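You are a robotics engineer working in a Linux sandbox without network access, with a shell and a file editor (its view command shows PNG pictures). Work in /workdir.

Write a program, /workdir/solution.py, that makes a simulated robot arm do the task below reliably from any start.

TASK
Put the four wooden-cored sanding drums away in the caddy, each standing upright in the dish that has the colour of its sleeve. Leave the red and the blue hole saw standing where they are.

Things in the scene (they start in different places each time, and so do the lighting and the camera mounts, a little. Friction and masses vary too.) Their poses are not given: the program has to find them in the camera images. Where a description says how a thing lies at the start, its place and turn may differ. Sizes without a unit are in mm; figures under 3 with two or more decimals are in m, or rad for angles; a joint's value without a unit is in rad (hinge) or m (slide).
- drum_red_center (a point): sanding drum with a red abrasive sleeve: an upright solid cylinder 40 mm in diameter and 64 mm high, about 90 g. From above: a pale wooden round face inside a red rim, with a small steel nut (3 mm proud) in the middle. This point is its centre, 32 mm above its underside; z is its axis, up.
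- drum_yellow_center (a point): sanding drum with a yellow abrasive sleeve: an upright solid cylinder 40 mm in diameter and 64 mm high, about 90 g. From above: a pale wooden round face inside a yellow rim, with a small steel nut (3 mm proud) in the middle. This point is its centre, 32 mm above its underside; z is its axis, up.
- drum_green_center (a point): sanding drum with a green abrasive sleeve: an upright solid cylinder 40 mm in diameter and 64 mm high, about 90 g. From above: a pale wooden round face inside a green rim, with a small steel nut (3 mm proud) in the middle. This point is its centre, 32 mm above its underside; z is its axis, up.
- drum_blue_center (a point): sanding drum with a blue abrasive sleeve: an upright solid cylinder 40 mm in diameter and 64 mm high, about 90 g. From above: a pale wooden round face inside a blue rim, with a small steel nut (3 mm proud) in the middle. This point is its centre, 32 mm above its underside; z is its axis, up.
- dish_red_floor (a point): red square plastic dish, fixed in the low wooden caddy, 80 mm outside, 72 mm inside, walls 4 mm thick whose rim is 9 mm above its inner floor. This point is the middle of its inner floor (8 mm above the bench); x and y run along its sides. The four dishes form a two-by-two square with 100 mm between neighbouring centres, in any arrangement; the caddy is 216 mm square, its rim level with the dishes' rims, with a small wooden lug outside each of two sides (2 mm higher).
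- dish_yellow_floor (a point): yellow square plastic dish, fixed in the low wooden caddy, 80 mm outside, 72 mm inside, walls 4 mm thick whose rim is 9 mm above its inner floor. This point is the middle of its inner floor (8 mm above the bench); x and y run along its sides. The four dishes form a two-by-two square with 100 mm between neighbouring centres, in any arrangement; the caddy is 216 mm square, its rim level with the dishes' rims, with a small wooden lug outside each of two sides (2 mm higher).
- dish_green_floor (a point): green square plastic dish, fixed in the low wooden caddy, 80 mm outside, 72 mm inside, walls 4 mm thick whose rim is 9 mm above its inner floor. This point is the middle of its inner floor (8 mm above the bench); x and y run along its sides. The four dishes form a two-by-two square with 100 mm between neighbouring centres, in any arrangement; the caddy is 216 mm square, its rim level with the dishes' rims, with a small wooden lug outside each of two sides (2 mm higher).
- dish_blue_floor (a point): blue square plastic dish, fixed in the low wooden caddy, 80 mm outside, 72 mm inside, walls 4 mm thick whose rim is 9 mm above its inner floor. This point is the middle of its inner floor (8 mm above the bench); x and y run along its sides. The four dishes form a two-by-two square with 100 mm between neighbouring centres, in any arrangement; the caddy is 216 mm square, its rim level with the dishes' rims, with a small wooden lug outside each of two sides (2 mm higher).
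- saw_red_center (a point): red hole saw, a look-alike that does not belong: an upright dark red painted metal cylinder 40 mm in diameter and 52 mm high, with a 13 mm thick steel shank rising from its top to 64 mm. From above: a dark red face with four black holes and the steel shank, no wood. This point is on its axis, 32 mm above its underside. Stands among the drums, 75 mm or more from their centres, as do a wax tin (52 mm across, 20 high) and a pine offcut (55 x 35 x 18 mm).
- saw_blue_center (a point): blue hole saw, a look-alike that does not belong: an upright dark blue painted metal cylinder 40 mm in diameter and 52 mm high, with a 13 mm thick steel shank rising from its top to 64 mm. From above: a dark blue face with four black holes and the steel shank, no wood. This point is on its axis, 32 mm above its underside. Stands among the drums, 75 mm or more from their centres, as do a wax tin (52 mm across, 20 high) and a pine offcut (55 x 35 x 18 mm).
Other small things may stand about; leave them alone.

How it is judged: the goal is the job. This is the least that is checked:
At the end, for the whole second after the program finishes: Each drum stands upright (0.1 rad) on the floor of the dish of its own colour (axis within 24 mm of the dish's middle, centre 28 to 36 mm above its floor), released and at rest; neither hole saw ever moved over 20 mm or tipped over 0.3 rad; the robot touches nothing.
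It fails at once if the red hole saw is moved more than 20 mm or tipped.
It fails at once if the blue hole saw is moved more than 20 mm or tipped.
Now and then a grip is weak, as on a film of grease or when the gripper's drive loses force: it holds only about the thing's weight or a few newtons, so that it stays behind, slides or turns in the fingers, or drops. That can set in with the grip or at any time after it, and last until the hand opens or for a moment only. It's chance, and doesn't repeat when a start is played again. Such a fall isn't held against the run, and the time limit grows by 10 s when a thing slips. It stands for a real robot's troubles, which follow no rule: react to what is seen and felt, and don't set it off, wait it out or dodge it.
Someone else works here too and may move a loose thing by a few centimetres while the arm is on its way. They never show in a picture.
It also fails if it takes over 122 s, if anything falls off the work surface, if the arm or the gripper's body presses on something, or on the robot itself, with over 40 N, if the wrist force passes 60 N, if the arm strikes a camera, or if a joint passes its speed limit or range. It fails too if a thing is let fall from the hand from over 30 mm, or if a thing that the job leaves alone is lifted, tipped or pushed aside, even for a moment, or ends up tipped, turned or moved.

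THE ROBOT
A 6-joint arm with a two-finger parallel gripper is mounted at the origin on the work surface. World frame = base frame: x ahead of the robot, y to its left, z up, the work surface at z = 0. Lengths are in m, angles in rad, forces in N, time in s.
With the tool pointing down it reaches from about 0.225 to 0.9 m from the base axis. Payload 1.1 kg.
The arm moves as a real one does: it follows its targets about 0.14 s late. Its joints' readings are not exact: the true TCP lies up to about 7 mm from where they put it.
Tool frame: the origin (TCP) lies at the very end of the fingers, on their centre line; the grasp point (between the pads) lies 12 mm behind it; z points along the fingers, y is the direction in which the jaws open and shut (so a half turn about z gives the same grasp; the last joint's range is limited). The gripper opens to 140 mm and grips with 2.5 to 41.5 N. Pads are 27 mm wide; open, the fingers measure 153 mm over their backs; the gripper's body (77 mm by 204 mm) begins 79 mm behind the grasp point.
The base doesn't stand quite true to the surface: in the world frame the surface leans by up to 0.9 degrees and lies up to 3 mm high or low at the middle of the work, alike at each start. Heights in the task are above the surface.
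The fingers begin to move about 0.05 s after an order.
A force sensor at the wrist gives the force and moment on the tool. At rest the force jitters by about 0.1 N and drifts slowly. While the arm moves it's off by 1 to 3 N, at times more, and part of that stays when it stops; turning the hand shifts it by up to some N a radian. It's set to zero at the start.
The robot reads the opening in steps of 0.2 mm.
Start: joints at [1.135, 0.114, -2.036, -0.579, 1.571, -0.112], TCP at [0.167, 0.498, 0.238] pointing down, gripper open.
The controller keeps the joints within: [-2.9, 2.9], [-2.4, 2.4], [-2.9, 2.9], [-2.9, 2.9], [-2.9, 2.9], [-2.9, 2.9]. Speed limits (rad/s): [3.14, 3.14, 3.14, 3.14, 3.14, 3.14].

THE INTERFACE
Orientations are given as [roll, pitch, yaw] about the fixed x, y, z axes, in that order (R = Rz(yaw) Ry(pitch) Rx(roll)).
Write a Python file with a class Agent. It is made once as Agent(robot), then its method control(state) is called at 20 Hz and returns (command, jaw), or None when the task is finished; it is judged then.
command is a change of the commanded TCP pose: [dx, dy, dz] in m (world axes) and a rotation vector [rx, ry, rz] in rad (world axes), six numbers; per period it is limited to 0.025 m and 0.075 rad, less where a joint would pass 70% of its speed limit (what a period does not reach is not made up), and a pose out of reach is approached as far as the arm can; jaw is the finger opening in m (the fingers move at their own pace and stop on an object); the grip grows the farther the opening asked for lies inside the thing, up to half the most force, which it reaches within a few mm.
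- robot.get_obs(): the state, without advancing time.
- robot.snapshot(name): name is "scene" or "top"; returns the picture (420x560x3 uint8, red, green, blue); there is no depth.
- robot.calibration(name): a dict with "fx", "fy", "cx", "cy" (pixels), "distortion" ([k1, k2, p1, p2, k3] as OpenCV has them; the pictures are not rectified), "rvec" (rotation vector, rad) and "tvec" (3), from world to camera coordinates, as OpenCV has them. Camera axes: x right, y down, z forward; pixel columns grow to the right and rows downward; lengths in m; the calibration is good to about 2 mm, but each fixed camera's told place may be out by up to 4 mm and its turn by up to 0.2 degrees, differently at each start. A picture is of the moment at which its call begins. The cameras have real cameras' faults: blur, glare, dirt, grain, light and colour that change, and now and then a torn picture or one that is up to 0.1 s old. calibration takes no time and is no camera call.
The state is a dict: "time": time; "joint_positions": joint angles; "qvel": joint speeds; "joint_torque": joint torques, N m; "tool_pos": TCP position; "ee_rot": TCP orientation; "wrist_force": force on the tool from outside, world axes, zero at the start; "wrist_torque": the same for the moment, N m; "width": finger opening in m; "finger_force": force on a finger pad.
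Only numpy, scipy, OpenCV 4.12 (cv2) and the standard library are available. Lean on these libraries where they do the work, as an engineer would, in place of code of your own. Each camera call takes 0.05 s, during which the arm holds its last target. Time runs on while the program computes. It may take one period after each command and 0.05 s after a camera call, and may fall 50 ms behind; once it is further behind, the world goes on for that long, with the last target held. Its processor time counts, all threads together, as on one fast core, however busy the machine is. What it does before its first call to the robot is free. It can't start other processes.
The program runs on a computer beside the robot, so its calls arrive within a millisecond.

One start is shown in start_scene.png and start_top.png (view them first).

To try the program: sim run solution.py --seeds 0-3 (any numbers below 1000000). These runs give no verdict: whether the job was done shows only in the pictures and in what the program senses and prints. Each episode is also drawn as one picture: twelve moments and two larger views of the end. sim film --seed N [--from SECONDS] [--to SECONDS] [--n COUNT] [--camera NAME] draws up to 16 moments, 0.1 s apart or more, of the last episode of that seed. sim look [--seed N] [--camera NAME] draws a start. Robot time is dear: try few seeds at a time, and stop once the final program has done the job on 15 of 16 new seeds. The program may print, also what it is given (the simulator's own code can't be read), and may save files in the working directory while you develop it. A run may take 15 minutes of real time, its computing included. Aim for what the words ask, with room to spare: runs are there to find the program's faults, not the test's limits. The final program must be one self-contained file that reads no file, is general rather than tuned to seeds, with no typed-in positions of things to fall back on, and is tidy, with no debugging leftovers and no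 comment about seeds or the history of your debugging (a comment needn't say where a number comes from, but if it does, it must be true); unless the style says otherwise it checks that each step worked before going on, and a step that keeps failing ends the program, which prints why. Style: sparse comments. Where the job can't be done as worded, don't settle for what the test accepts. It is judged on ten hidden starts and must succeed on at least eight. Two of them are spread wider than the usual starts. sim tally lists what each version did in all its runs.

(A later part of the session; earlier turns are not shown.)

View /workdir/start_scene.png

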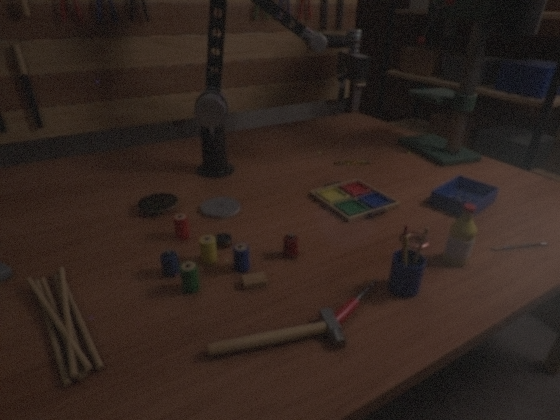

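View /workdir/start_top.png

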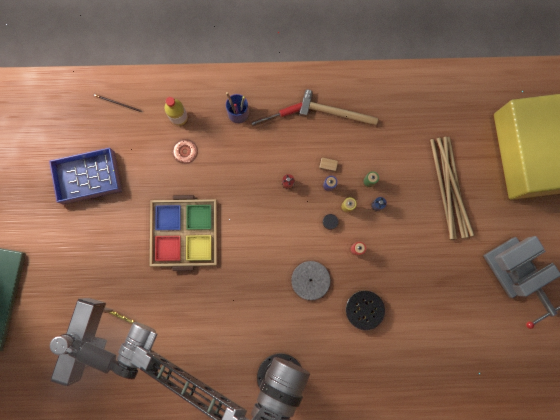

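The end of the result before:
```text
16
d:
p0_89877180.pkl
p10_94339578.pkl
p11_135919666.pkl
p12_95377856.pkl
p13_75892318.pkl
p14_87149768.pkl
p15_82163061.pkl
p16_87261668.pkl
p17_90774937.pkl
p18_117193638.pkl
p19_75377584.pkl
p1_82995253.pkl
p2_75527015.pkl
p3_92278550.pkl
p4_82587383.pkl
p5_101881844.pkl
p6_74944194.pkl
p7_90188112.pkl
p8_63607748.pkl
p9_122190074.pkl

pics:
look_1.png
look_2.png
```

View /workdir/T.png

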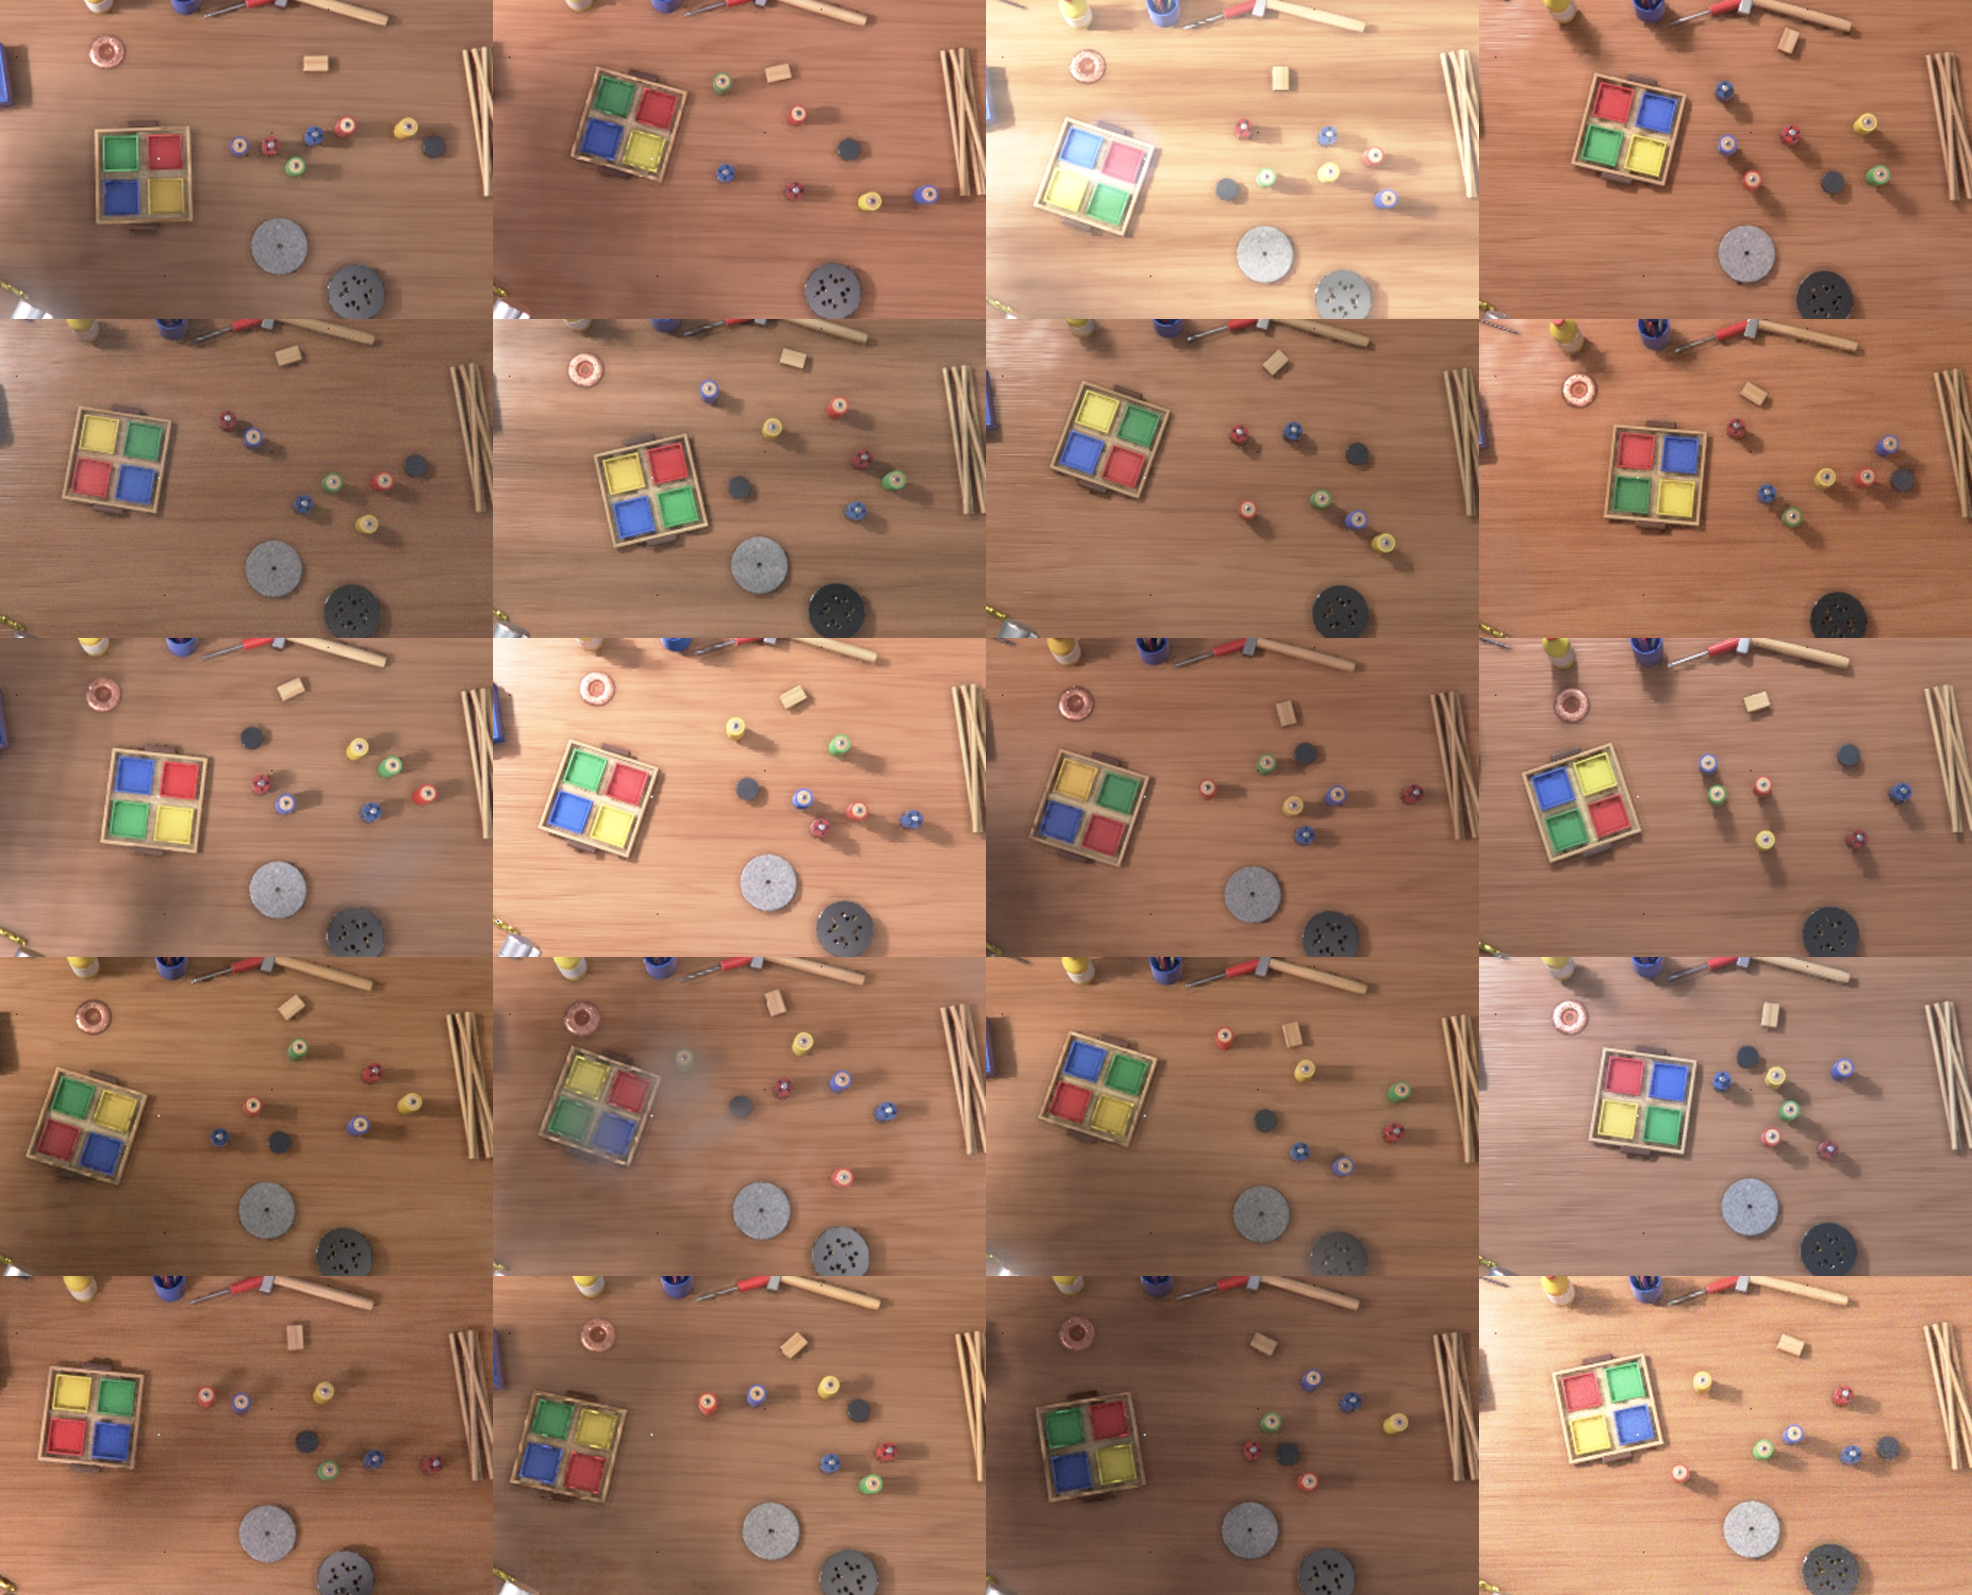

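```bash
cd /workdir; cat > v3.py <<'E'
import pickle,glob,cv2,numpy as np
def rect(img,k,z,res=.001):
    X,Y=np.meshgrid(np.arange(.72,.3,-res),np.arange(.38,-.5,-res),indexing='ij')
    P=np.c_[X.ravel(),Y.ravel(),np.full(X.size,z)]
    K=np.array([[k['fx'],0,k['cx']],[0,k['fy'],k['cy']],[0,0,1]])
    uv=cv2.projectPoints(P,k['rvec'],k['tvec'],K,k['distortion'])[0].reshape(*X.shape,2).astype('f4')
    return cv2.remap(img,uv,None,cv2.INTER_CUBIC)
T=[]
for n in (0,11,3,8):
    d=pickle.load(open(glob.glob(f'd/p{n}_*')[0],'rb'))
    s=np.mean(d['scene'],0); s=np.clip(s*110/s.mean(),0,255).astype('u1')[165:305,90:410]
    s=cv2.resize(s,(960,420),interpolation=cv2.INTER_CUBIC)
    T.append(np.hstack([rect(np.mean(d['top'],0).astype('u1'),d['cal_top'],.064)[:420],s])[:,:,::-1])
cv2.imwrite('T.png',np.vstack(T))
E
python v3.py
```

View /workdir/T.png

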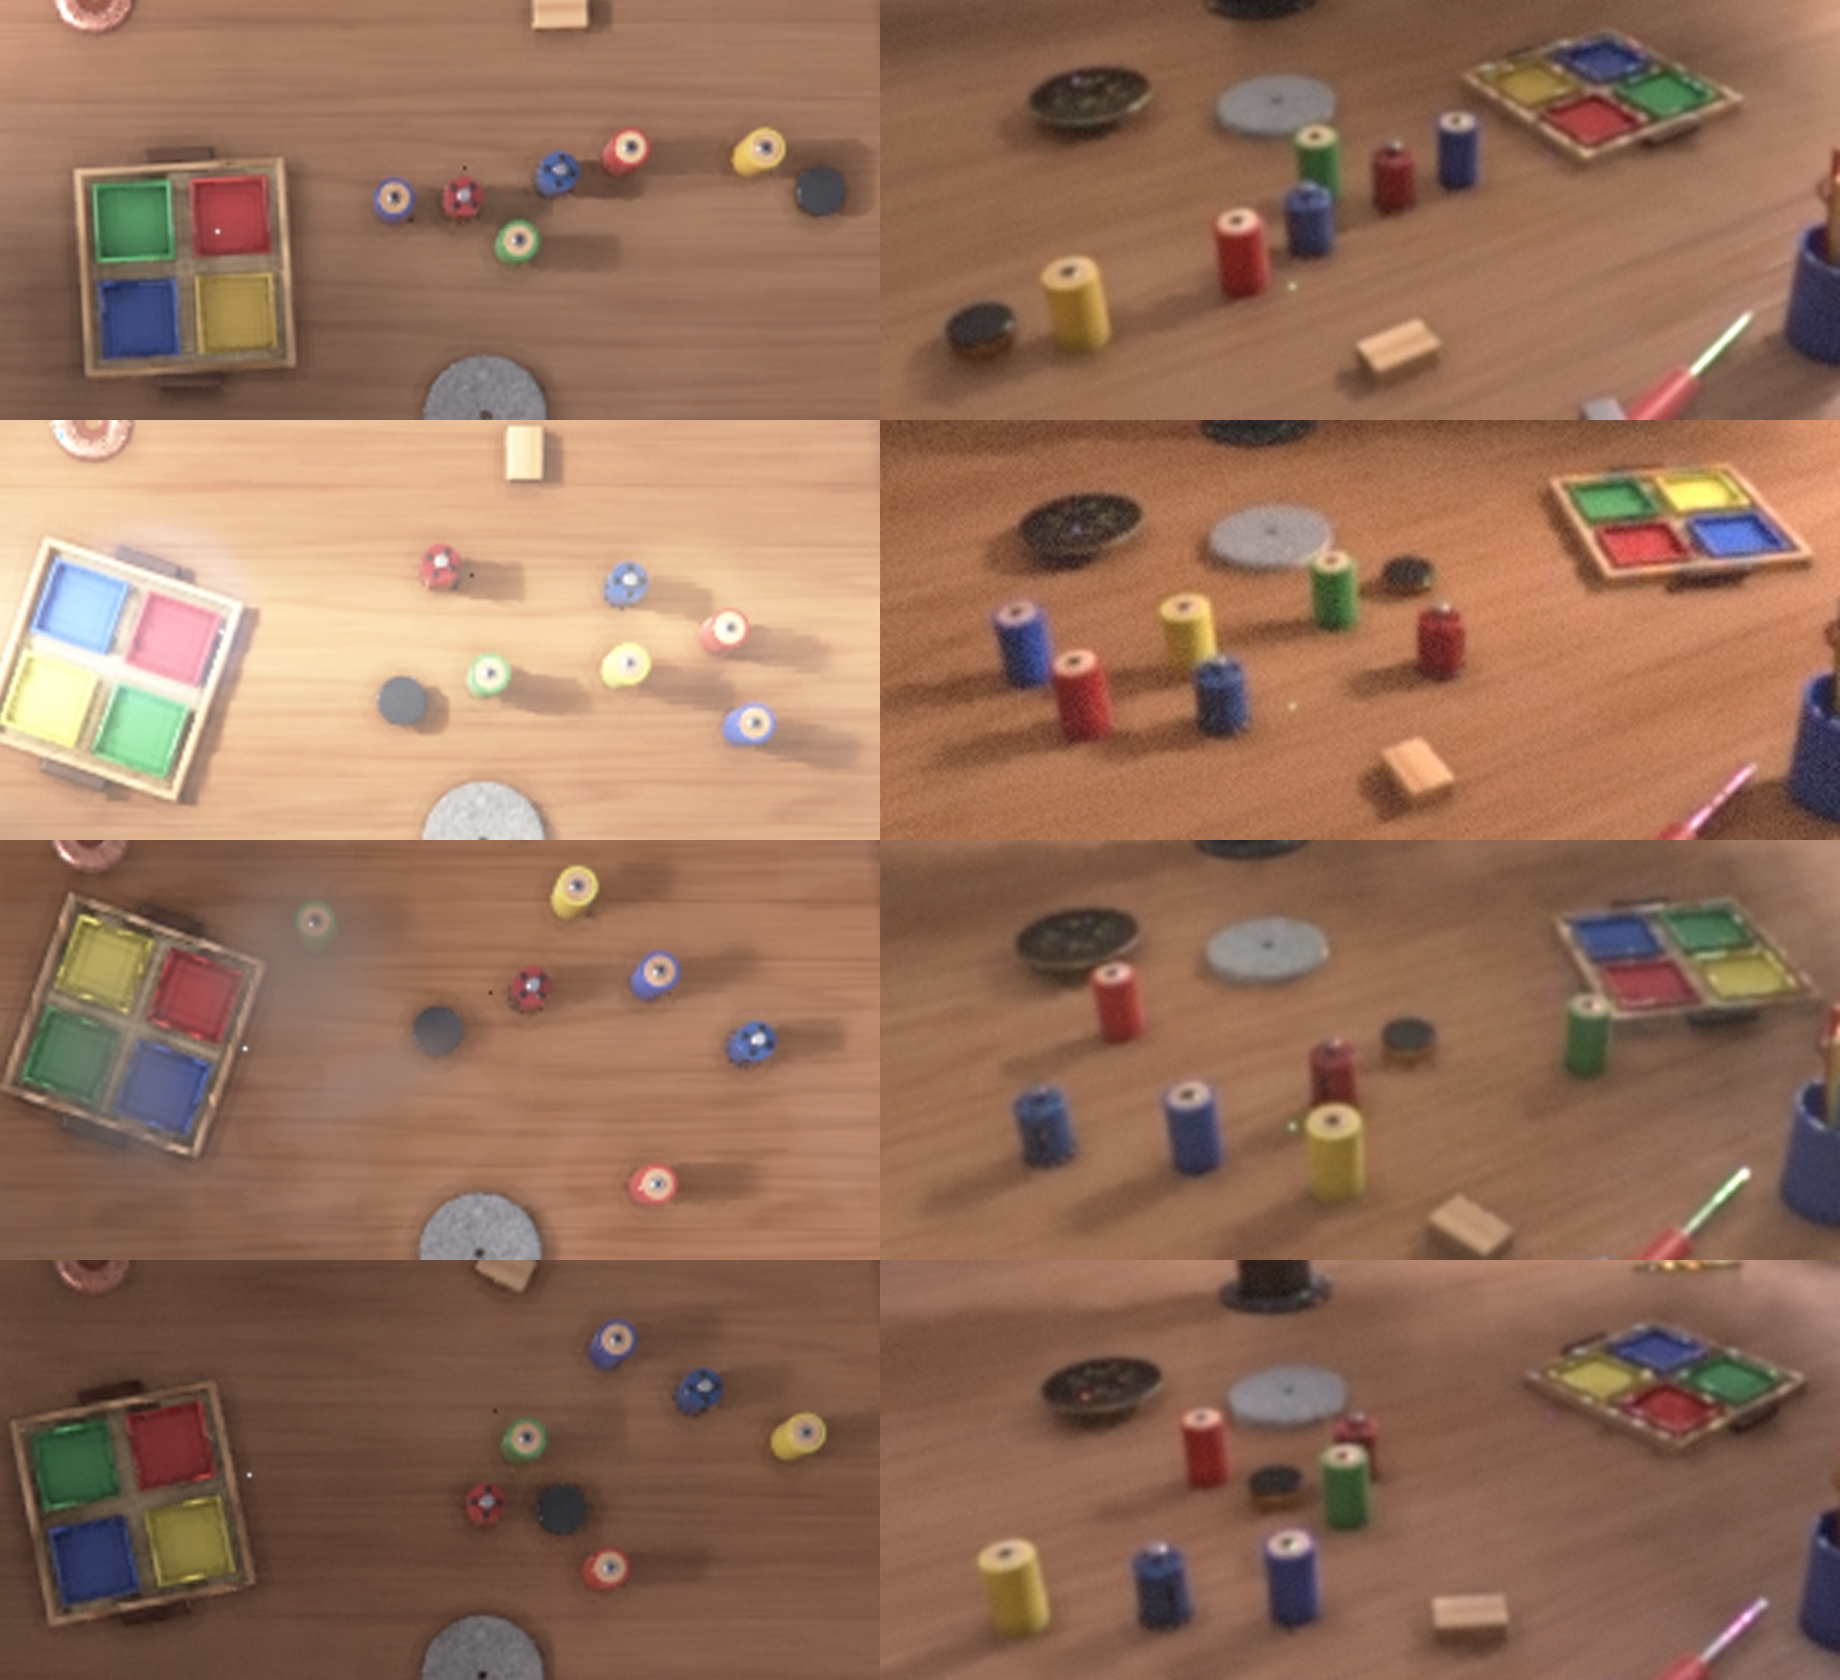

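```bash
cd /workdir; cat > vis.py <<'E'
"""Put the four sanding drums upright into the caddy dishes of their own colour."""
import itertools

import cv2
import numpy as np
from scipy import ndimage, optimize, sparse
from scipy.sparse.csgraph import dijkstra
from scipy.spatial.transform import Rotation

cv2.setNumThreads(1)

RADIUS, HEIGHT, SAW_HEIGHT = 0.020, 0.064, 0.052
DISH_FLOOR, DISH_RIM, DISH_PITCH = 0.008, 0.017, 0.100
UP = np.array([0.0, 0.0, 1.0])

# Rough colours: matching is by normalised correlation, so only the contrasts count.
SLEEVE = {"red": (195, 65, 62), "yellow": (205, 178, 70), "green": (72, 145, 75), "blue": (68, 85, 165)}
SAW_PAINT = {"red": (125, 45, 52), "blue": (48, 70, 122)}
WOOD, NUT, SHANK, BENCH = (222, 182, 150), (95, 85, 92), (160, 155, 165), (160, 112, 88)


def lift(xy, z):
    return np.array([xy[0], xy[1], z])


def unit(angle):
    return np.array([np.cos(angle), np.sin(angle)])


class Camera:
    def __init__(self, robot, name, blur):
        cal = robot.calibration(name)
        self.robot, self.name, self.blur = robot, name, blur
        self.matrix = np.array([[cal["fx"], 0, cal["cx"]], [0, cal["fy"], cal["cy"]], [0, 0, 1]])
        self.distortion, self.rvec, self.tvec = (np.array(cal[k], float) for k in ("distortion", "rvec", "tvec"))
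        self.rotation = cv2.Rodrigues(self.rvec)[0]
        self.position = -self.rotation.T @ self.tvec

    def picture(self, frames):
        """Median of several frames, which removes grain and torn pictures."""
        shots = [self.robot.snapshot(self.name).astype(np.float32) for _ in range(frames)]
        return np.median([shot * (128 / shot.mean()) for shot in shots], axis=0).astype(np.float32)

    def project(self, points):
        points = np.asarray(points, float)
        pixels = cv2.projectPoints(points.reshape(-1, 3), self.rvec, self.tvec, self.matrix, self.distortion)[0]
        return pixels.reshape(*points.shape[:-1], 2)

    def on_plane(self, pixel, z):
        ray = cv2.undistortPoints(np.array([[pixel]], float), self.matrix, self.distortion).ravel()
        ray = self.rotation.T @ np.append(ray, 1)
        return (self.position + ray * (z - self.position[2]) / ray[2])[:2]


def circle(centre, axis, radius):
    first = np.cross(axis, [1.0, 0, 0] if abs(axis[2]) > 0.5 else UP)
    first /= np.linalg.norm(first)
    angles = np.linspace(0, 2 * np.pi, 24, endpoint=False)[:, None]
    return centre + radius * (np.cos(angles) * first + np.sin(angles) * np.cross(axis, first))


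def cylinder(face, axis, radius, length):
    return np.vstack([circle(face, axis, radius), circle(face - length * axis, axis, radius)])


def drum_model(colour, face, length=HEIGHT):
    """Convex parts, back to front, of an upright drum with the given top centre."""
    return [(cylinder(face, UP, RADIUS, length), SLEEVE[colour]),
            (circle(face, UP, 0.0155), WOOD),
            (cylinder(face + 0.003 * UP, UP, 0.0055, 0.003), NUT)]


def saw_model(colour, tip):
    return [(cylinder(tip - (HEIGHT - SAW_HEIGHT) * UP, UP, RADIUS, SAW_HEIGHT), SAW_PAINT[colour]),
            (cylinder(tip, UP, 0.0065, HEIGHT - SAW_HEIGHT), SHANK)]


def render(camera, model, margin, ground=BENCH):
    """Template, mask and image corner of a model as the camera would see it."""
    fine = 4
    outlines = [camera.project(points) for points, _ in model]
    corner = np.floor(np.vstack(outlines).min(0)).astype(int) - 3
    width, height = np.ceil(np.vstack(outlines).max(0)).astype(int) + 4 - corner
    canvas = np.full((height * fine, width * fine, 4), (*ground, 0), np.uint8)
    for outline, (_, colour) in zip(outlines, model):
        hull = cv2.convexHull(np.round(((outline - corner + 0.5) * fine - 0.5) * 16).astype(np.int32))
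        cv2.fillConvexPoly(canvas, hull, (*colour, 255), shift=4)
    canvas = cv2.resize(canvas.astype(np.float32), (width, height), interpolation=cv2.INTER_AREA)
    mask = cv2.dilate((canvas[..., 3] > 160).astype(np.uint8), cv2.getStructuringElement(
        cv2.MORPH_ELLIPSE, (2 * margin + 1,) * 2))
    return cv2.GaussianBlur(canvas[..., :3], (0, 0), camera.blur), mask, corner


def correlate(image, template, mask=None):
    scores = cv2.matchTemplate(image, template, cv2.TM_CCOEFF_NORMED, mask=mask)
    return np.nan_to_num(scores, nan=0, posinf=0, neginf=0)


def match(camera, image, model, reach, margin=1, ground=BENCH):
    """Best score of a model within `reach` pixels of where it is drawn, and the pixel shift."""
    template, mask, corner = render(camera, model, margin, ground)
    size = np.array(mask.shape[::-1]) + 2 * reach
    window = cv2.getRectSubPix(image, tuple(map(int, size)), tuple(corner - reach + (size - 1) / 2))
    scores = np.pad(correlate(window, template, mask), 1, mode="reflect")
    row, col = np.add(np.unravel_index(scores[1:-1, 1:-1].argmax(), (2 * reach + 1,) * 2), 1)
    shift = np.array([col, row], float) - 1 - reach
    for k, (before, best, after) in enumerate((scores[row, col - 1:col + 2], scores[row - 1:row + 2, col])):
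        shift[k] += (after - before) / (2 * (2 * best - before - after) + 1e-9)
    return float(scores[row, col]), shift


def peaks(scores, count, spacing):
    rows, cols = np.nonzero(scores == ndimage.maximum_filter(scores, spacing))
    best = np.argsort(-scores[rows, cols])[:count]
    return np.column_stack([cols[best], rows[best]])


class Grid:
    """The part of the bench within the arm's reach, in square cells."""
    STEP = 0.005
    ORIGIN = np.array([0.10, -0.70])
    SHAPE = (160, 280)
    XY = ORIGIN + STEP * np.stack(np.indices(SHAPE), -1)

    @classmethod
    def cell(cls, xy):
        index = np.round((np.asarray(xy) - cls.ORIGIN) / cls.STEP).astype(int)
        return tuple(np.clip(index, 0, np.array(cls.SHAPE) - 1).T)


def chroma(rgb):
    rgb = np.asarray(rgb, np.float32)
    return rgb / (rgb.sum(-1, keepdims=True) + 15)


def square_distance(xy, centre, angle):
    """Distance from the centre in the maximum norm of a turned square."""
    offset = xy - centre
    return np.maximum(abs(offset @ unit(angle)), abs(offset @ unit(angle + np.pi / 2)))


def dish_offsets(angle):
    return [DISH_PITCH / np.sqrt(2) * unit(angle + np.pi / 4 + k * np.pi / 2) for k in range(4)]


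def find_caddy(plan_view):
    """Score, centre, turn and dish centres by colour, from the picture mapped onto the grid."""
    image = chroma(plan_view)
    local = Grid.STEP * (np.stack(np.indices((23, 23)), -1) - 11)
    best = (-np.inf,)
    for angle in np.arange(0, np.pi / 2 - 0.01, np.pi / 20):
        distance = square_distance(local, 0, angle)
        inside = np.clip((0.040 - distance) / Grid.STEP + 0.5, 0, 1)[..., None].astype(np.float32)
        fits = {}
        for colour, rgb in SLEEVE.items():
            template = inside * chroma(rgb) + (1 - inside) * chroma(BENCH)
            scores = np.pad(correlate(image, template), 11)
            fits[colour] = [np.roll(scores, -np.round(offset / Grid.STEP).astype(int), (0, 1))
                            for offset in dish_offsets(angle)]
        for order in itertools.permutations(SLEEVE):
            total = sum(fits[colour][k] for k, colour in enumerate(order)) / 4
            if total.max() > best[0]:
                best = (total.max(), Grid.XY[np.unravel_index(total.argmax(), Grid.SHAPE)], angle, order)
    score, centre, angle, order = best
    near = square_distance(Grid.XY, centre, angle) < 0.105
    points, values = Grid.XY[near], image[near]

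    def misfit(pose):
        cover = [np.clip((0.040 - square_distance(points, pose[:2] + offset, pose[2])) / 0.007 + 0.5, 0, 1)
                 for offset in dish_offsets(pose[2])]
        basis = np.column_stack(cover + [np.ones(len(points)), points - centre])
        return (values - basis @ np.linalg.lstsq(basis, values, rcond=None)[0]).ravel()

    pose = optimize.least_squares(misfit, [*centre, angle], x_scale=[1, 1, 10], max_nfev=20).x
    return score, pose[:2], pose[2], {c: pose[:2] + o for c, o in zip(order, dish_offsets(pose[2]))}
E
cat > t1.py <<'E'
from vis import *
import pickle,glob,time
class R:
    def __init__(s,d): s.d=d; s.i=0
    def calibration(s,n): return s.d['cal_'+n]
    def snapshot(s,n): s.i+=1; return s.d[n][s.i%len(s.d[n])]
np.set_printoptions(precision=1,suppress=True,linewidth=200)
for n in range(20):
    r=R(pickle.load(open(glob.glob(f'd/p{n}_*')[0],'rb')))
    top,sc=Camera(r,'top',.6),Camera(r,'scene',.9)
    T,S=top.picture(3),sc.picture(4)
    t=time.time()
    uv=top.project(np.dstack([Grid.XY,np.full(Grid.SHAPE,.014)])).astype('f4')
    s,c,a,D=find_caddy(cv2.remap(T,uv,None,cv2.INTER_LINEAR))
    uv=sc.project(np.dstack([Grid.XY,np.full(Grid.SHAPE,.014)])).astype('f4')
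    s2,c2,a2,D2=find_caddy(cv2.remap(S,uv,None,cv2.INTER_LINEAR))
    print(n,'caddy %.2f'%s,c*1e3,'%.2f | scene %.2f'%(a,s2),[(D2[k]-D[k])*1e3 for k in D],'t %.2f'%(time.time()-t))
    t=time.time()
    for kind,f,cols in(('drum',drum_model,SLEEVE),('saw',saw_model,SAW_PAINT)):
      for col in cols:
        p=lift(top.position,HEIGHT)
        tm,m,cor=render(top,f(col,p),0 if kind=='drum' else 1)
        sco=correlate(T,tm,m); out=[]
        for pk in peaks(sco,6,9):
            xy=top.on_plane(pk+top.project(p)-cor,HEIGHT); q=lift(xy,HEIGHT)
            s1,sh=match(top,T,f(col,q),2); xy=top.on_plane(top.project(q)+sh,HEIGHT); q=lift(xy,HEIGHT)
            s2,sh=match(sc,S,f(col,q),4); xy2=sc.on_plane(sc.project(q)+sh,HEIGHT)
            out.append((s1+s2,sco[pk[1],pk[0]],s1,s2,xy*1e3,(xy2-xy)*1e3))
        out.sort(key=lambda o:-o[0])
        print('   %4s %6s'%(kind,col),' || '.join('%.2f %.2f %.2f %s %s'%o[1:] for o in out[:2]))
    print('   t %.2f'%(time.time()-t))
E
OMP_NUM_THREADS=1 python t1.py
```

```text
0 caddy 0.87 [457.7 201. ] 0.06 | scene 0.78 [array([ 6.2, -3.3]), array([ 6.2, -2.5]), array([ 5.4, -2.5]), array([ 5.4, -3.3])] t 3.67
   drum    red 0.88 0.84 0.74 [ 573.5 -250.2] [5.8 0.8] || 0.57 0.64 0.52 [522.4 -14.3] [ 5.6 -1.7]
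   drum yellow 0.71 0.74 0.36 [ 573.4 -385.4] [3.5 4.8] || 0.66 0.65 0.19 [ 573.8 -250.3] [3.2 3.5]
   drum  green 0.90 0.85 0.69 [ 480.1 -138.6] [5.3 0.7] || 0.75 0.76 0.73 [522.7 -14.2] [ 5.7 -1.6]
   drum   blue 0.87 0.82 0.68 [523.1 -14.1] [ 4.7 -1. ] || 0.78 0.73 0.59 [ 480.1 -138.6] [6.2 0.2]
    saw    red 0.59 0.56 0.59 [526.1 -83.4] [-1.3  3.5] || 0.55 0.44 0.38 [920.1 576.8] [-6.5 32.5]
    saw   blue 0.59 0.56 0.50 [ 552.  -180.2] [ 7.1 -1.5] || 0.36 0.36 0.50 [ 531.4 -450.4] [19.5  3.1]
   t 4.96
1 caddy 0.82 [509.5 284. ] 0.31 | scene 0.75 [array([ 11.6, -15.7]), array([ 11.5, -15.2]), array([ 11. , -15.4]), array([ 11.2, -15.8])] t 3.65
   drum    red 0.87 0.84 0.75 [ 533.5 -125.4] [ 13.  -13.2] || 0.66 0.71 0.40 [514.5 -23.3] [ 14.3 -15.3]
   drum yellow 0.77 0.74 0.58 [ 412.9 -127.4] [10.3 -7.9] || 0.59 0.56 0.24 [ 533.8 -125.9] [  9.7 -10.2]
   drum  green 0.84 0.84 0.73 [514.9 -23.3] [ 12.5 -14.4] || 0.73 0.76 0.63 [584.4  -5.1] [ 15.  -16.5]
   drum   blue 0.87 0.78 0.74 [584.9  -5.1] [ 12.  -13.7] || 0.73 0.73 0.59 [514.9 -23.3] [ 12.6 -14.5]
    saw    red 0.64 0.61 0.51 [ 412.7 -332.1] [ -0.4 -10. ] || 0.44 0.45 0.49 [144.  398.7] [ 48.1 -16.5]
    saw   blue 0.54 0.55 0.48 [ 513.8 -433.3] [ 4.6 -9.3] || 0.44 0.38 0.31 [ 412.8 -331.3] [-4.3 -9. ]
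   t 4.80
2 caddy 0.77 [493.7 303.4] 1.28 | scene 0.74 [array([-4.9, -0.3]), array([-5.1, -0.2]), array([-5.2, -0.5]), array([-5. , -0.6])] t 3.54
   drum    red 0.88 0.86 0.74 [539.8 -68.4] [-1.8 -1.9] || 0.70 0.64 0.55 [ 672.5 -170. ] [ 0.4 -3.1]
   drum yellow 0.81 0.81 0.43 [ 554.  -422.2] [-1.1  2.8] || 0.71 0.70 0.15 [540.1 -68.5] [-6.7  2.5]
   drum  green 0.87 0.84 0.78 [ 672.7 -169.9] [ 0.1 -2.7] || 0.77 0.75 0.71 [ 500.4 -305.3] [ 0.1 -0.8]
   drum   blue 0.90 0.86 0.72 [ 500.6 -305.5] [-0.7 -0.1] || 0.78 0.73 0.63 [ 672.7 -169.8] [ 0.1 -2.8]
    saw    red 0.58 0.49 0.54 [ 622.2 -339.4] [-2.9 -1.1] || 0.56 0.53 0.48 [469.5   4.5] [-8.8  4.3]
    saw   blue 0.76 0.73 0.61 [469.8   4.3] [-12.    7.2] || 0.41 0.45 0.47 [ 459.  -133.9] [21.3 -8.4]
   t 4.87
3 caddy 0.81 [542.2 255. ] 1.23 | scene 0.73 [array([-8.6,  3.8]), array([-11.6,   4.9]), array([-12.6,   2. ]), array([-9.7,  0.9])] t 3.69
   drum    red 0.80 0.82 0.73 [ 376.6 -276.7] [-13.7  -1.1] || 0.56 0.61 0.53 [639.6  64.3] [-7.4 -0.5]
   drum yellow 0.75 0.71 0.39 [ 676.  -197.2] [-8.4 -1. ] || 0.53 0.64 0.17 [ 376.8 -277.4] [-21.    2.1]
   drum  green 0.78 0.78 0.78 [639.9  64.7] [-7.4 -0.6] || 0.64 0.67 0.75 [ 589.5 -278.8] [-6.9 -2.9]
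   drum   blue 0.79 0.82 0.71 [ 589.8 -279.2] [-7.6 -2.2] || 0.67 0.68 0.61 [639.9  64.7] [-7.5 -0.4]
    saw    red 0.71 0.69 0.56 [ 576. -152.] [-19.1   4.1] || 0.54 0.48 0.43 [ 521.7 -378.8] [-5.  -4.3]
    saw   blue 0.67 0.69 0.55 [ 522.  -379.1] [-19.4  -0.9] || 0.49 0.48 0.50 [ 575.6 -151.7] [-19.1   4. ]
   t 5.14
4 caddy 0.80 [579.8 268.1] 1.27 | scene 0.69 [array([-2.9,  1.5]), array([-1.4,  1. ]), array([-0.9,  2.6]), array([-2.5,  3.1])] t 3.66
   drum    red 0.85 0.85 0.70 [694.8 -19.3] [4.5 0.4] || 0.48 0.45 0.56 [ 620.6 -199.3] [ 6.2 -1.6]
   drum yellow 0.67 0.69 0.33 [ 622.4 -199.7] [1.5 3.2] || 0.62 0.58 0.12 [695.2 -19.5] [2.2 3. ]
   drum  green 0.76 0.80 0.75 [ 575.7 -410.9] [ 6.1 -1. ] || 0.68 0.68 0.69 [ 406.1 -284. ] [ 0.6 -0.1]
   drum   blue 0.87 0.86 0.68 [ 406.1 -284.3] [-0.5  1. ] || 0.65 0.66 0.60 [ 575.7 -411. ] [ 6. -1.]
    saw    red 0.66 0.59 0.39 [ 484.  -398.6] [-20.1   0.2] || 0.51 0.40 0.51 [ 437.7 -188.2] [-22.3   7.1]
    saw   blue 0.70 0.64 0.58 [ 438.2 -189.1] [-21.6   8.2] || 0.37 0.45 0.55 [ 506.  -116.4] [21.1 -5.9]
   t 5.21
5 caddy 0.87 [544.1 130.7] 1.42 | scene 0.72 [array([ 6. , -3.3]), array([ 4.5, -3.1]), array([ 4.3, -4.5]), array([ 5.8, -4.8])] t 3.68
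   drum    red 0.87 0.85 0.53 [ 454.2 -152.7] [-4.9 13.9] || 0.63 0.66 0.41 [ 511.9 -193.5] [ 6.3 -5.6]
   drum yellow 0.71 0.70 0.34 [ 589.8 -165.2] [4.5 1. ] || 0.62 0.65 0.16 [ 454.4 -152.9] [-15.9  18.7]
   drum  green 0.87 0.82 0.74 [ 512.2 -193.7] [ 6.  -4.5] || 0.66 0.70 0.65 [ 604.2 -315.9] [ 7.7 -4.1]
   drum   blue 0.84 0.78 0.70 [ 604.7 -316.1] [ 6.8 -3.1] || 0.75 0.69 0.58 [ 512.2 -193.7] [ 5.8 -4.4]
    saw    red 0.69 0.60 0.55 [ 425.3 -279.3] [-12.   -0.7] || 0.43 0.46 0.43 [145.4 390.6] [ 42.6 -20.3]
    saw   blue 0.48 0.50 0.50 [582.6 -45.5] [ 1.1 -4.1] || 0.47 0.38 0.40 [ 425.2 -278.7] [-14.8  -1.6]
   t 4.97
6 caddy 0.84 [558.3 289.1] -0.09 | scene 0.44 [array([-116.1, -189. ]), array([  82.9, -208.8]), array([3.3, 1.2]), array([ 3.1, -1. ])] t 3.56
   drum    red 0.84 0.84 0.67 [603.4  30.8] [ 5.4 -0.4] || 0.52 0.59 0.66 [ 615.2 -228.5] [ 8. -3.]
   drum yellow 0.65 0.77 0.33 [ 616.1 -230.3] [3.2 1.9] || 0.59 0.63 0.14 [603.8  30.8] [-3.3 15.3]
   drum  green 0.77 0.79 0.75 [588.9 -46.5] [ 5.8 -0.1] || 0.80 0.77 0.76 [ 441.4 -239.2] [4.1 1.4]
   drum   blue 0.88 0.83 0.67 [589.2 -46.5] [4.8 0.4] || 0.67 0.64 0.61 [ 441.5 -239.2] [3.4 1.6]
    saw    red 0.79 0.67 0.59 [ 459.6 -471.7] [-6.6  2.4] || 0.57 0.47 0.53 [ 467.9 -340.3] [7.3 1.1]
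    saw   blue 0.74 0.69 0.61 [ 468.3 -340.8] [-7.1  4.4] || 0.60 0.44 0.54 [ 459.5 -471.3] [-11.    1.8]
   t 4.77
7 caddy 0.84 [480.1 349.7] 1.38 | scene 0.66 [array([2.5, 2.8]), array([-1. ,  3.5]), array([-1.7,  0.1]), array([ 1.8, -0.7])] t 3.54
   drum    red 0.90 0.86 0.68 [580.8  39.8] [2.5 1.4] || 0.55 0.56 0.52 [601.1 -67.7] [ 4.2 -0.2]
   drum yellow 0.71 0.73 0.27 [ 626.1 -227.6] [0.5 3. ] || 0.68 0.68 0.13 [580.9  40. ] [-3.5  6.2]
   drum  green 0.74 0.72 0.75 [601.4 -67.6] [ 3.9 -0.3] || 0.82 0.81 0.65 [ 410.8 -321.5] [-0.6  2.9]
   drum   blue 0.90 0.86 0.68 [601.7 -67.6] [3.  0.4] || 0.70 0.70 0.54 [ 410.8 -321.5] [-0.5  2.5]
    saw    red 0.65 0.50 0.47 [ 484.2 -357.6] [-14.6   2.6] || 0.46 0.34 0.51 [216.  370.4] [ 11.3 -27.7]
    saw   blue 0.61 0.57 0.55 [ 455.1 -233.2] [-13.8   5.2] || 0.40 0.43 0.52 [ 573.6 -299.1] [19.9  0.9]
   t 4.84
8 caddy 0.83 [482.7 255.2] 0.20 | scene 0.74 [array([14., -9.]), array([14. , -9.2]), array([14.3, -9.2]), array([14.2, -8.9])] t 3.66
   drum    red 0.81 0.84 0.72 [ 413.  -229.7] [13.  -0.9] || 0.58 0.65 0.54 [ 541.9 -146.2] [15. -4.]
   drum yellow 0.76 0.79 0.36 [ 548.5 -425.4] [11.3  2.4] || 0.55 0.65 0.13 [ 413.4 -230.2] [-0.8  8.5]
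   drum  green 0.83 0.83 0.79 [ 542.5 -146.3] [14.7 -3.7] || 0.73 0.77 0.75 [ 641.3 -236.5] [16.3 -4. ]
   drum   blue 0.83 0.84 0.70 [ 641.5 -236.6] [14.  -2.6] || 0.71 0.70 0.61 [ 542.5 -146.3] [14.5 -3.8]
    saw    red 0.51 0.48 0.59 [ 595.1 -325.2] [14.  -0.8] || 0.40 0.50 0.41 [ 97.4 648. ] [ 45.9 -17.5]
    saw   blue 0.67 0.70 0.65 [ 595.2 -325.6] [6.3 1.3] || 0.35 0.40 0.46 [881.5 101.7] [-8.2  3. ]
   t 4.89
9 caddy 0.79 [591.3 215.6] 0.19 | scene 0.76 [array([-2.3,  0.1]), array([-2.6,  1.6]), array([-4.1,  1.3]), array([-3.9, -0.2])] t 3.52
   drum    red 0.86 0.84 0.61 [436.3  53.4] [-8.9 -0.2] || 0.67 0.66 0.55 [639.9  -1.4] [-2.4 -4.3]
   drum yellow 0.72 0.65 0.25 [641.8  -1.5] [-8.8 18. ] || 0.57 0.61 0.12 [ 483.9 -132.8] [-15.1  18.4]
   drum  green 0.80 0.77 0.70 [ 483.4 -132.7] [-3.9 -2.4] || 0.68 0.69 0.72 [ 515.7 -201. ] [-3.6 -2.1]
   drum   blue 0.82 0.78 0.70 [ 516.  -201.2] [-4.4 -0.7] || 0.64 0.63 0.55 [ 483.3 -132.8] [-3.5 -2.4]
    saw    red 0.63 0.63 0.56 [ 602.2 -318.6] [-7.2 -0.8] || 0.48 0.46 0.43 [ 468.  -327.8] [-11.7  -1.9]
    saw   blue 0.62 0.68 0.63 [ 468.2 -328.5] [-14.9   0.6] || 0.41 0.36 0.40 [ 601.6 -318.3] [-12.6  -0.1]
   t 4.92
10 caddy 0.75 [569.3 192.4] 1.32 | scene 0.70 [array([ 6.5, -2.3]), array([ 6.5, -2.3]), array([ 6.6, -2.3]), array([ 6.5, -2.2])] t 3.54
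   drum    red 0.87 0.88 0.67 [ 594.9 -186.6] [ 8.  -0.4] || 0.61 0.66 0.52 [662.4 -17.1] [ 9.1 -1.5]
   drum yellow 0.66 0.72 0.37 [ 405.3 -351.3] [4.3 4.6] || 0.66 0.62 0.09 [ 595.4 -186.9] [5.6 2. ]
   drum  green 0.85 0.84 0.76 [662.8 -16.9] [ 8.3 -1.7] || 0.64 0.66 0.69 [ 423.6 -476. ] [8.6 0.6]
   drum   blue 0.81 0.84 0.70 [ 423.8 -476.5] [7.5 1.8] || 0.75 0.72 0.62 [662.8 -16.8] [ 8.2 -1.6]
    saw    red 0.69 0.68 0.59 [ 424.9 -183.6] [4.8 0.2] || 0.58 0.53 0.20 [920.7 576.8] [ 11.3 -22.3]
    saw   blue 0.66 0.65 0.57 [460.9 -29. ] [-1.7  3.9] || 0.49 0.45 0.46 [ 424.9 -183.1] [-3.   1.7]
   t 4.89
11 caddy 0.71 [477. 278.] 1.25 | scene 0.74 [array([ 6.2, -5.9]), array([ 5.7, -5.8]), array([ 5.5, -6.3]), array([ 6. , -6.4])] t 3.54
   drum    red 0.88 0.82 0.69 [ 512.7 -349. ] [ 7.4 -3.1] || 0.60 0.60 0.45 [ 466.9 -109.5] [ 6.2 -5.3]
   drum yellow 0.74 0.69 0.25 [ 478.2 -249. ] [-16.9  10. ] || 0.63 0.59 0.18 [ 513.2 -349.1] [ 4.8 -1.3]
   drum  green 0.77 0.69 0.74 [ 467.4 -109.7] [ 6.9 -4.4] || 0.58 0.60 0.66 [ 417.6 -374.4] [ 6.5 -3.5]
   drum   blue 0.80 0.79 0.70 [ 417.8 -374.7] [ 5.  -2.4] || 0.52 0.54 0.61 [534.9 297.9] [ 15.  -28.9]
    saw    red 0.72 0.66 0.61 [580.3 -60.5] [-0.7  0.1] || 0.44 0.39 0.48 [ 561.2 -250.1] [-2.8 -4.5]
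    saw   blue 0.65 0.68 0.63 [ 561.7 -250.5] [-8.  -2.3] || 0.49 0.42 0.50 [580.  -60.5] [-1.4  0.5]
   t 4.90
12 caddy 0.77 [583.9 163.5] 1.34 | scene 0.75 [array([ 14.2, -11.6]), array([ 13.7, -11.5]), array([ 13.6, -12. ]), array([ 14.1, -12.1])] t 3.68
   drum    red 0.81 0.82 0.60 [ 465.9 -111.9] [10.6 -7.2] || 0.54 0.54 0.30 [ 478.1 -390.6] [13.  -5.9]
   drum yellow 0.60 0.66 0.49 [ 595.4 -366.2] [10.6 -1.1] || 0.56 0.62 0.22 [ 466.2 -112.2] [-9.7 16.5]
   drum  green 0.78 0.77 0.72 [ 478.6 -390.9] [11.8 -4.4] || 0.65 0.71 0.63 [544.3 -56.6] [11.8 -9.1]
   drum   blue 0.82 0.81 0.69 [544.8 -56.7] [11.  -7.6] || 0.66 0.64 0.55 [ 478.6 -390.8] [11.7 -4.4]
    saw    red 0.59 0.55 0.47 [ 571.3 -198.2] [-1.9 -3.7] || 0.51 0.52 0.40 [668.9 -49.2] [ 12.6 -12.6]
    saw   blue 0.65 0.66 0.58 [669.2 -49.7] [ 4.8 -6.1] || 0.36 0.34 0.54 [ 227.6 -240.9] [-14.7  -8.6]
   t 4.80
13 caddy 0.86 [557.3 246.6] 1.40 | scene 0.71 [array([ 4.3, -5.7]), array([ 4.1, -5.6]), array([ 4.1, -5.8]), array([ 4.3, -5.8])] t 3.54
   drum    red 0.80 0.83 0.76 [ 497.4 -347.6] [-0.3 -0.9] || 0.52 0.61 0.51 [597.  -60.8] [ 2.1 -5. ]
   drum yellow 0.63 0.72 0.36 [ 403.2 -311. ] [-4.9  3.9] || 0.52 0.58 0.20 [ 498.  -348.7] [-3.8  2.1]
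   drum  green 0.82 0.82 0.75 [ 495.  -235.1] [ 0.2 -2.1] || 0.71 0.73 0.74 [597.3 -60.7] [ 1.7 -4.8]
   drum   blue 0.83 0.81 0.69 [597.7 -60.8] [ 0.4 -3.8] || 0.71 0.72 0.59 [ 495.  -235.1] [ 0. -2.]
    saw    red 0.70 0.68 0.59 [640.7  -3.9] [-2.2 -4.3] || 0.57 0.54 0.59 [ 449.  -170.5] [-18.6   2.6]
    saw   blue 0.69 0.74 0.63 [ 449.4 -171. ] [-14.9   2.4] || 0.51 0.45 0.46 [640.3  -3.7] [-9.2  0.5]
   t 4.78
14 caddy 0.75 [462.8 143.9] 0.25 | scene 0.68 [array([ 5.6, -2.5]), array([ 5.6, -2.3]), array([ 5.4, -2.4]), array([ 5.5, -2.5])] t 3.56
   drum    red 0.86 0.84 0.70 [ 656.6 -270.9] [ 7.2 -4.2] || 0.51 0.60 0.49 [685.8  17.5] [ 6.7 -6. ]
   drum yellow 0.60 0.64 0.30 [ 606.3 -124.1] [ 2.7 -0.1] || 0.54 0.60 0.16 [ 494.5 -397.7] [2.6 1.3]
   drum  green 0.70 0.73 0.71 [686.3  17.7] [ 6.1 -5.7] || 0.75 0.73 0.70 [ 493.7 -396.6] [ 7.1 -3.1]
   drum   blue 0.86 0.78 0.67 [686.8  17.8] [ 5.2 -5. ] || 0.62 0.61 0.55 [ 493.7 -396.5] [ 7.3 -3.1]
    saw    red 0.65 0.56 0.57 [ 542.1 -326.2] [ 5.3 -3.5] || 0.44 0.56 0.00 [ 841.3 -773.5] [-8.6 -5.5]
    saw   blue 0.54 0.58 0.57 [ 426.  -312.7] [-6.4 -1.2] || 0.41 0.32 0.32 [ 541.8 -325.4] [ 9.4 -4.6]
   t 5.07
15 caddy 0.81 [587.  248.6] 1.25 | scene 0.76 [array([ 9. , -9.3]), array([ 8.7, -9.3]), array([ 8.6, -9.5]), array([ 8.9, -9.6])] t 3.55
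   drum    red 0.82 0.82 0.67 [428.4 -65. ] [ 5.8 -4.8] || 0.56 0.61 0.40 [ 453.8 -226.2] [ 8.3 -6.4]
   drum yellow 0.63 0.73 0.39 [ 360.1 -366.8] [0.5 0.9] || 0.53 0.59 0.11 [428.7 -65.5] [-6.2 16.1]
   drum  green 0.81 0.79 0.75 [ 454.3 -226.3] [ 7.4 -5.5] || 0.62 0.66 0.63 [ 409.7 -305.7] [ 8.  -5.1]
   drum   blue 0.82 0.78 0.70 [ 409.9 -306.2] [ 6.4 -3.3] || 0.69 0.68 0.59 [ 454.3 -226.3] [ 7.1 -5.6]
    saw    red 0.69 0.62 0.56 [600.2 -42.9] [-0.3 -3.5] || 0.48 0.52 0.46 [ 606.4 -164.2] [ 9.2 -8.1]
    saw   blue 0.63 0.67 0.60 [ 606.9 -164.4] [ 0.1 -3.2] || 0.39 0.44 0.40 [ 556.7 -312. ] [13.5 -9.5]
   t 4.77
16 caddy 0.85 [536.5 117.5] 1.46 | scene 0.77 [array([13.8,  3.2]), array([13. ,  3.3]), array([12.9,  2.5]), array([13.7,  2.4])] t 3.49
   drum    red 0.82 0.83 0.68 [ 514.8 -349.7] [13.5  5.9] || 0.52 0.62 0.36 [ 429.6 -184.1] [13.7  3.6]
   drum yellow 0.69 0.70 0.40 [ 516.6 -261.1] [10.3  6.7] || 0.55 0.54 0.16 [ 515.  -350.1] [9.6 7. ]
   drum  green 0.74 0.78 0.73 [ 430.2 -184.5] [11.5  5.1] || 0.64 0.70 0.65 [ 586.4 -402.9] [15.2  5. ]
   drum   blue 0.83 0.81 0.71 [ 586.7 -403.2] [13.8  5.4] || 0.64 0.68 0.58 [ 430.3 -184.5] [11.1  5.2]
    saw    red 0.51 0.51 0.47 [635.5 -65.7] [10.6  1.5] || 0.42 0.41 0.38 [ 485.4 -129.1] [-2.8  7. ]
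    saw   blue 0.67 0.65 0.60 [ 485.9 -130. ] [-3.1  9.2] || 0.40 0.31 0.29 [816.1  62. ] [16.6 -3.7]
   t 4.78
17 caddy 0.84 [493.1 179.8] 1.48 | scene 0.69 [array([ 12.4, -14. ]), array([ 13.4, -14. ]), array([ 13.5, -13.1]), array([ 12.5, -13. ])] t 3.51
   drum    red 0.88 0.90 0.70 [ 513.8 -419.4] [13.7 -8.1] || 0.53 0.56 0.58 [ 612.6 -269.4] [12.4 -9.7]
   drum yellow 0.75 0.82 0.25 [ 613.5 -270.5] [13.1 -8.5] || 0.63 0.65 0.19 [ 574.2 -343.1] [13.6 -7.4]
   drum  green 0.90 0.87 0.76 [ 573.7 -342.6] [12.8 -8.8] || 0.73 0.71 0.74 [ 486.4 -111.6] [ 14.5 -10.2]
   drum   blue 0.89 0.84 0.66 [ 486.6 -111.7] [13.2 -9.6] || 0.77 0.73 0.61 [ 573.7 -342.6] [12.7 -8.9]
    saw    red 0.51 0.46 0.52 [529.6 -56.6] [ 0.3 -2.9] || 0.54 0.46 0.43 [ 473.1 -301. ] [ 0. -5.]
    saw   blue 0.65 0.70 0.58 [ 473.2 -301.6] [-2.9 -4.2] || 0.37 0.44 0.41 [913.1 583.9] [-13.9   6.2]
   t 4.82
18 caddy 0.80 [484.9 285.2] 1.27 | scene 0.69 [array([13.6, -9.1]), array([12.9, -8.8]), array([12.7, -9.5]), array([13.4, -9.8])] t 3.50
   drum    red 0.87 0.81 0.66 [ 466.3 -295.1] [11.6 -1.9] || 0.52 0.57 0.40 [646.2 -21.5] [ 15.1 -11.5]
   drum yellow 0.76 0.61 0.25 [648.7 -20.8] [11.9 -2.7] || 0.64 0.60 0.15 [ 466.6 -295.4] [7.2 2.3]
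   drum  green 0.72 0.69 0.71 [ 613.7 -254.8] [12.7 -4.8] || 0.62 0.60 0.63 [ 491.3 -174.1] [12.2 -4.7]
   drum   blue 0.78 0.73 0.64 [ 491.6 -174.2] [11.1 -3.5] || 0.57 0.55 0.56 [ 613.7 -254.8] [12.7 -4.9]
    saw    red 0.59 0.47 0.51 [ 427.1 -214.6] [-4.  -0.2] || 0.53 0.42 0.35 [ 451.1 -417. ] [-3.1 -1.1]
    saw   blue 0.67 0.61 0.59 [ 451.2 -417.2] [-1.8 -0.5] || 0.40 0.27 0.43 [ 426.6 -213.9] [-8.  -0.9]
   t 4.84
19 caddy 0.81 [500.4 266.3] 1.26 | scene 0.72 [array([-3.8, -5. ]), array([-3.3, -5.1]), array([-3.1, -4.6]), array([-3.6, -4.4])] t 3.50
   drum    red 0.83 0.82 0.63 [539.7  -0.1] [-3.7 -4.6] || 0.58 0.60 0.48 [ 595.4 -130.7] [ 0.5 -6.8]
   drum yellow 0.66 0.69 0.28 [ 502.2 -189.3] [-15.1  17.3] || 0.60 0.60 0.05 [540.4  -0.4] [-7.2 17.3]
   drum  green 0.84 0.83 0.73 [ 595.8 -130.7] [-0.6 -6.4] || 0.70 0.70 0.73 [ 524.9 -285. ] [-2.3 -4.8]
   drum   blue 0.83 0.83 0.71 [ 525.2 -285.2] [-3.4 -4. ] || 0.72 0.71 0.58 [ 595.8 -130.7] [-0.9 -6.1]
    saw    red 0.71 0.65 0.61 [ 530.1 -458.3] [-14.4  -4.9] || 0.44 0.42 0.54 [ 436.3 -214.4] [-3.2 -6.6]
    saw   blue 0.66 0.68 0.62 [ 436.8 -215.1] [-10.6  -3.2] || 0.46 0.43 0.52 [ 619.6 -221.1] [15.6 -6.3]
   t 4.83
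```

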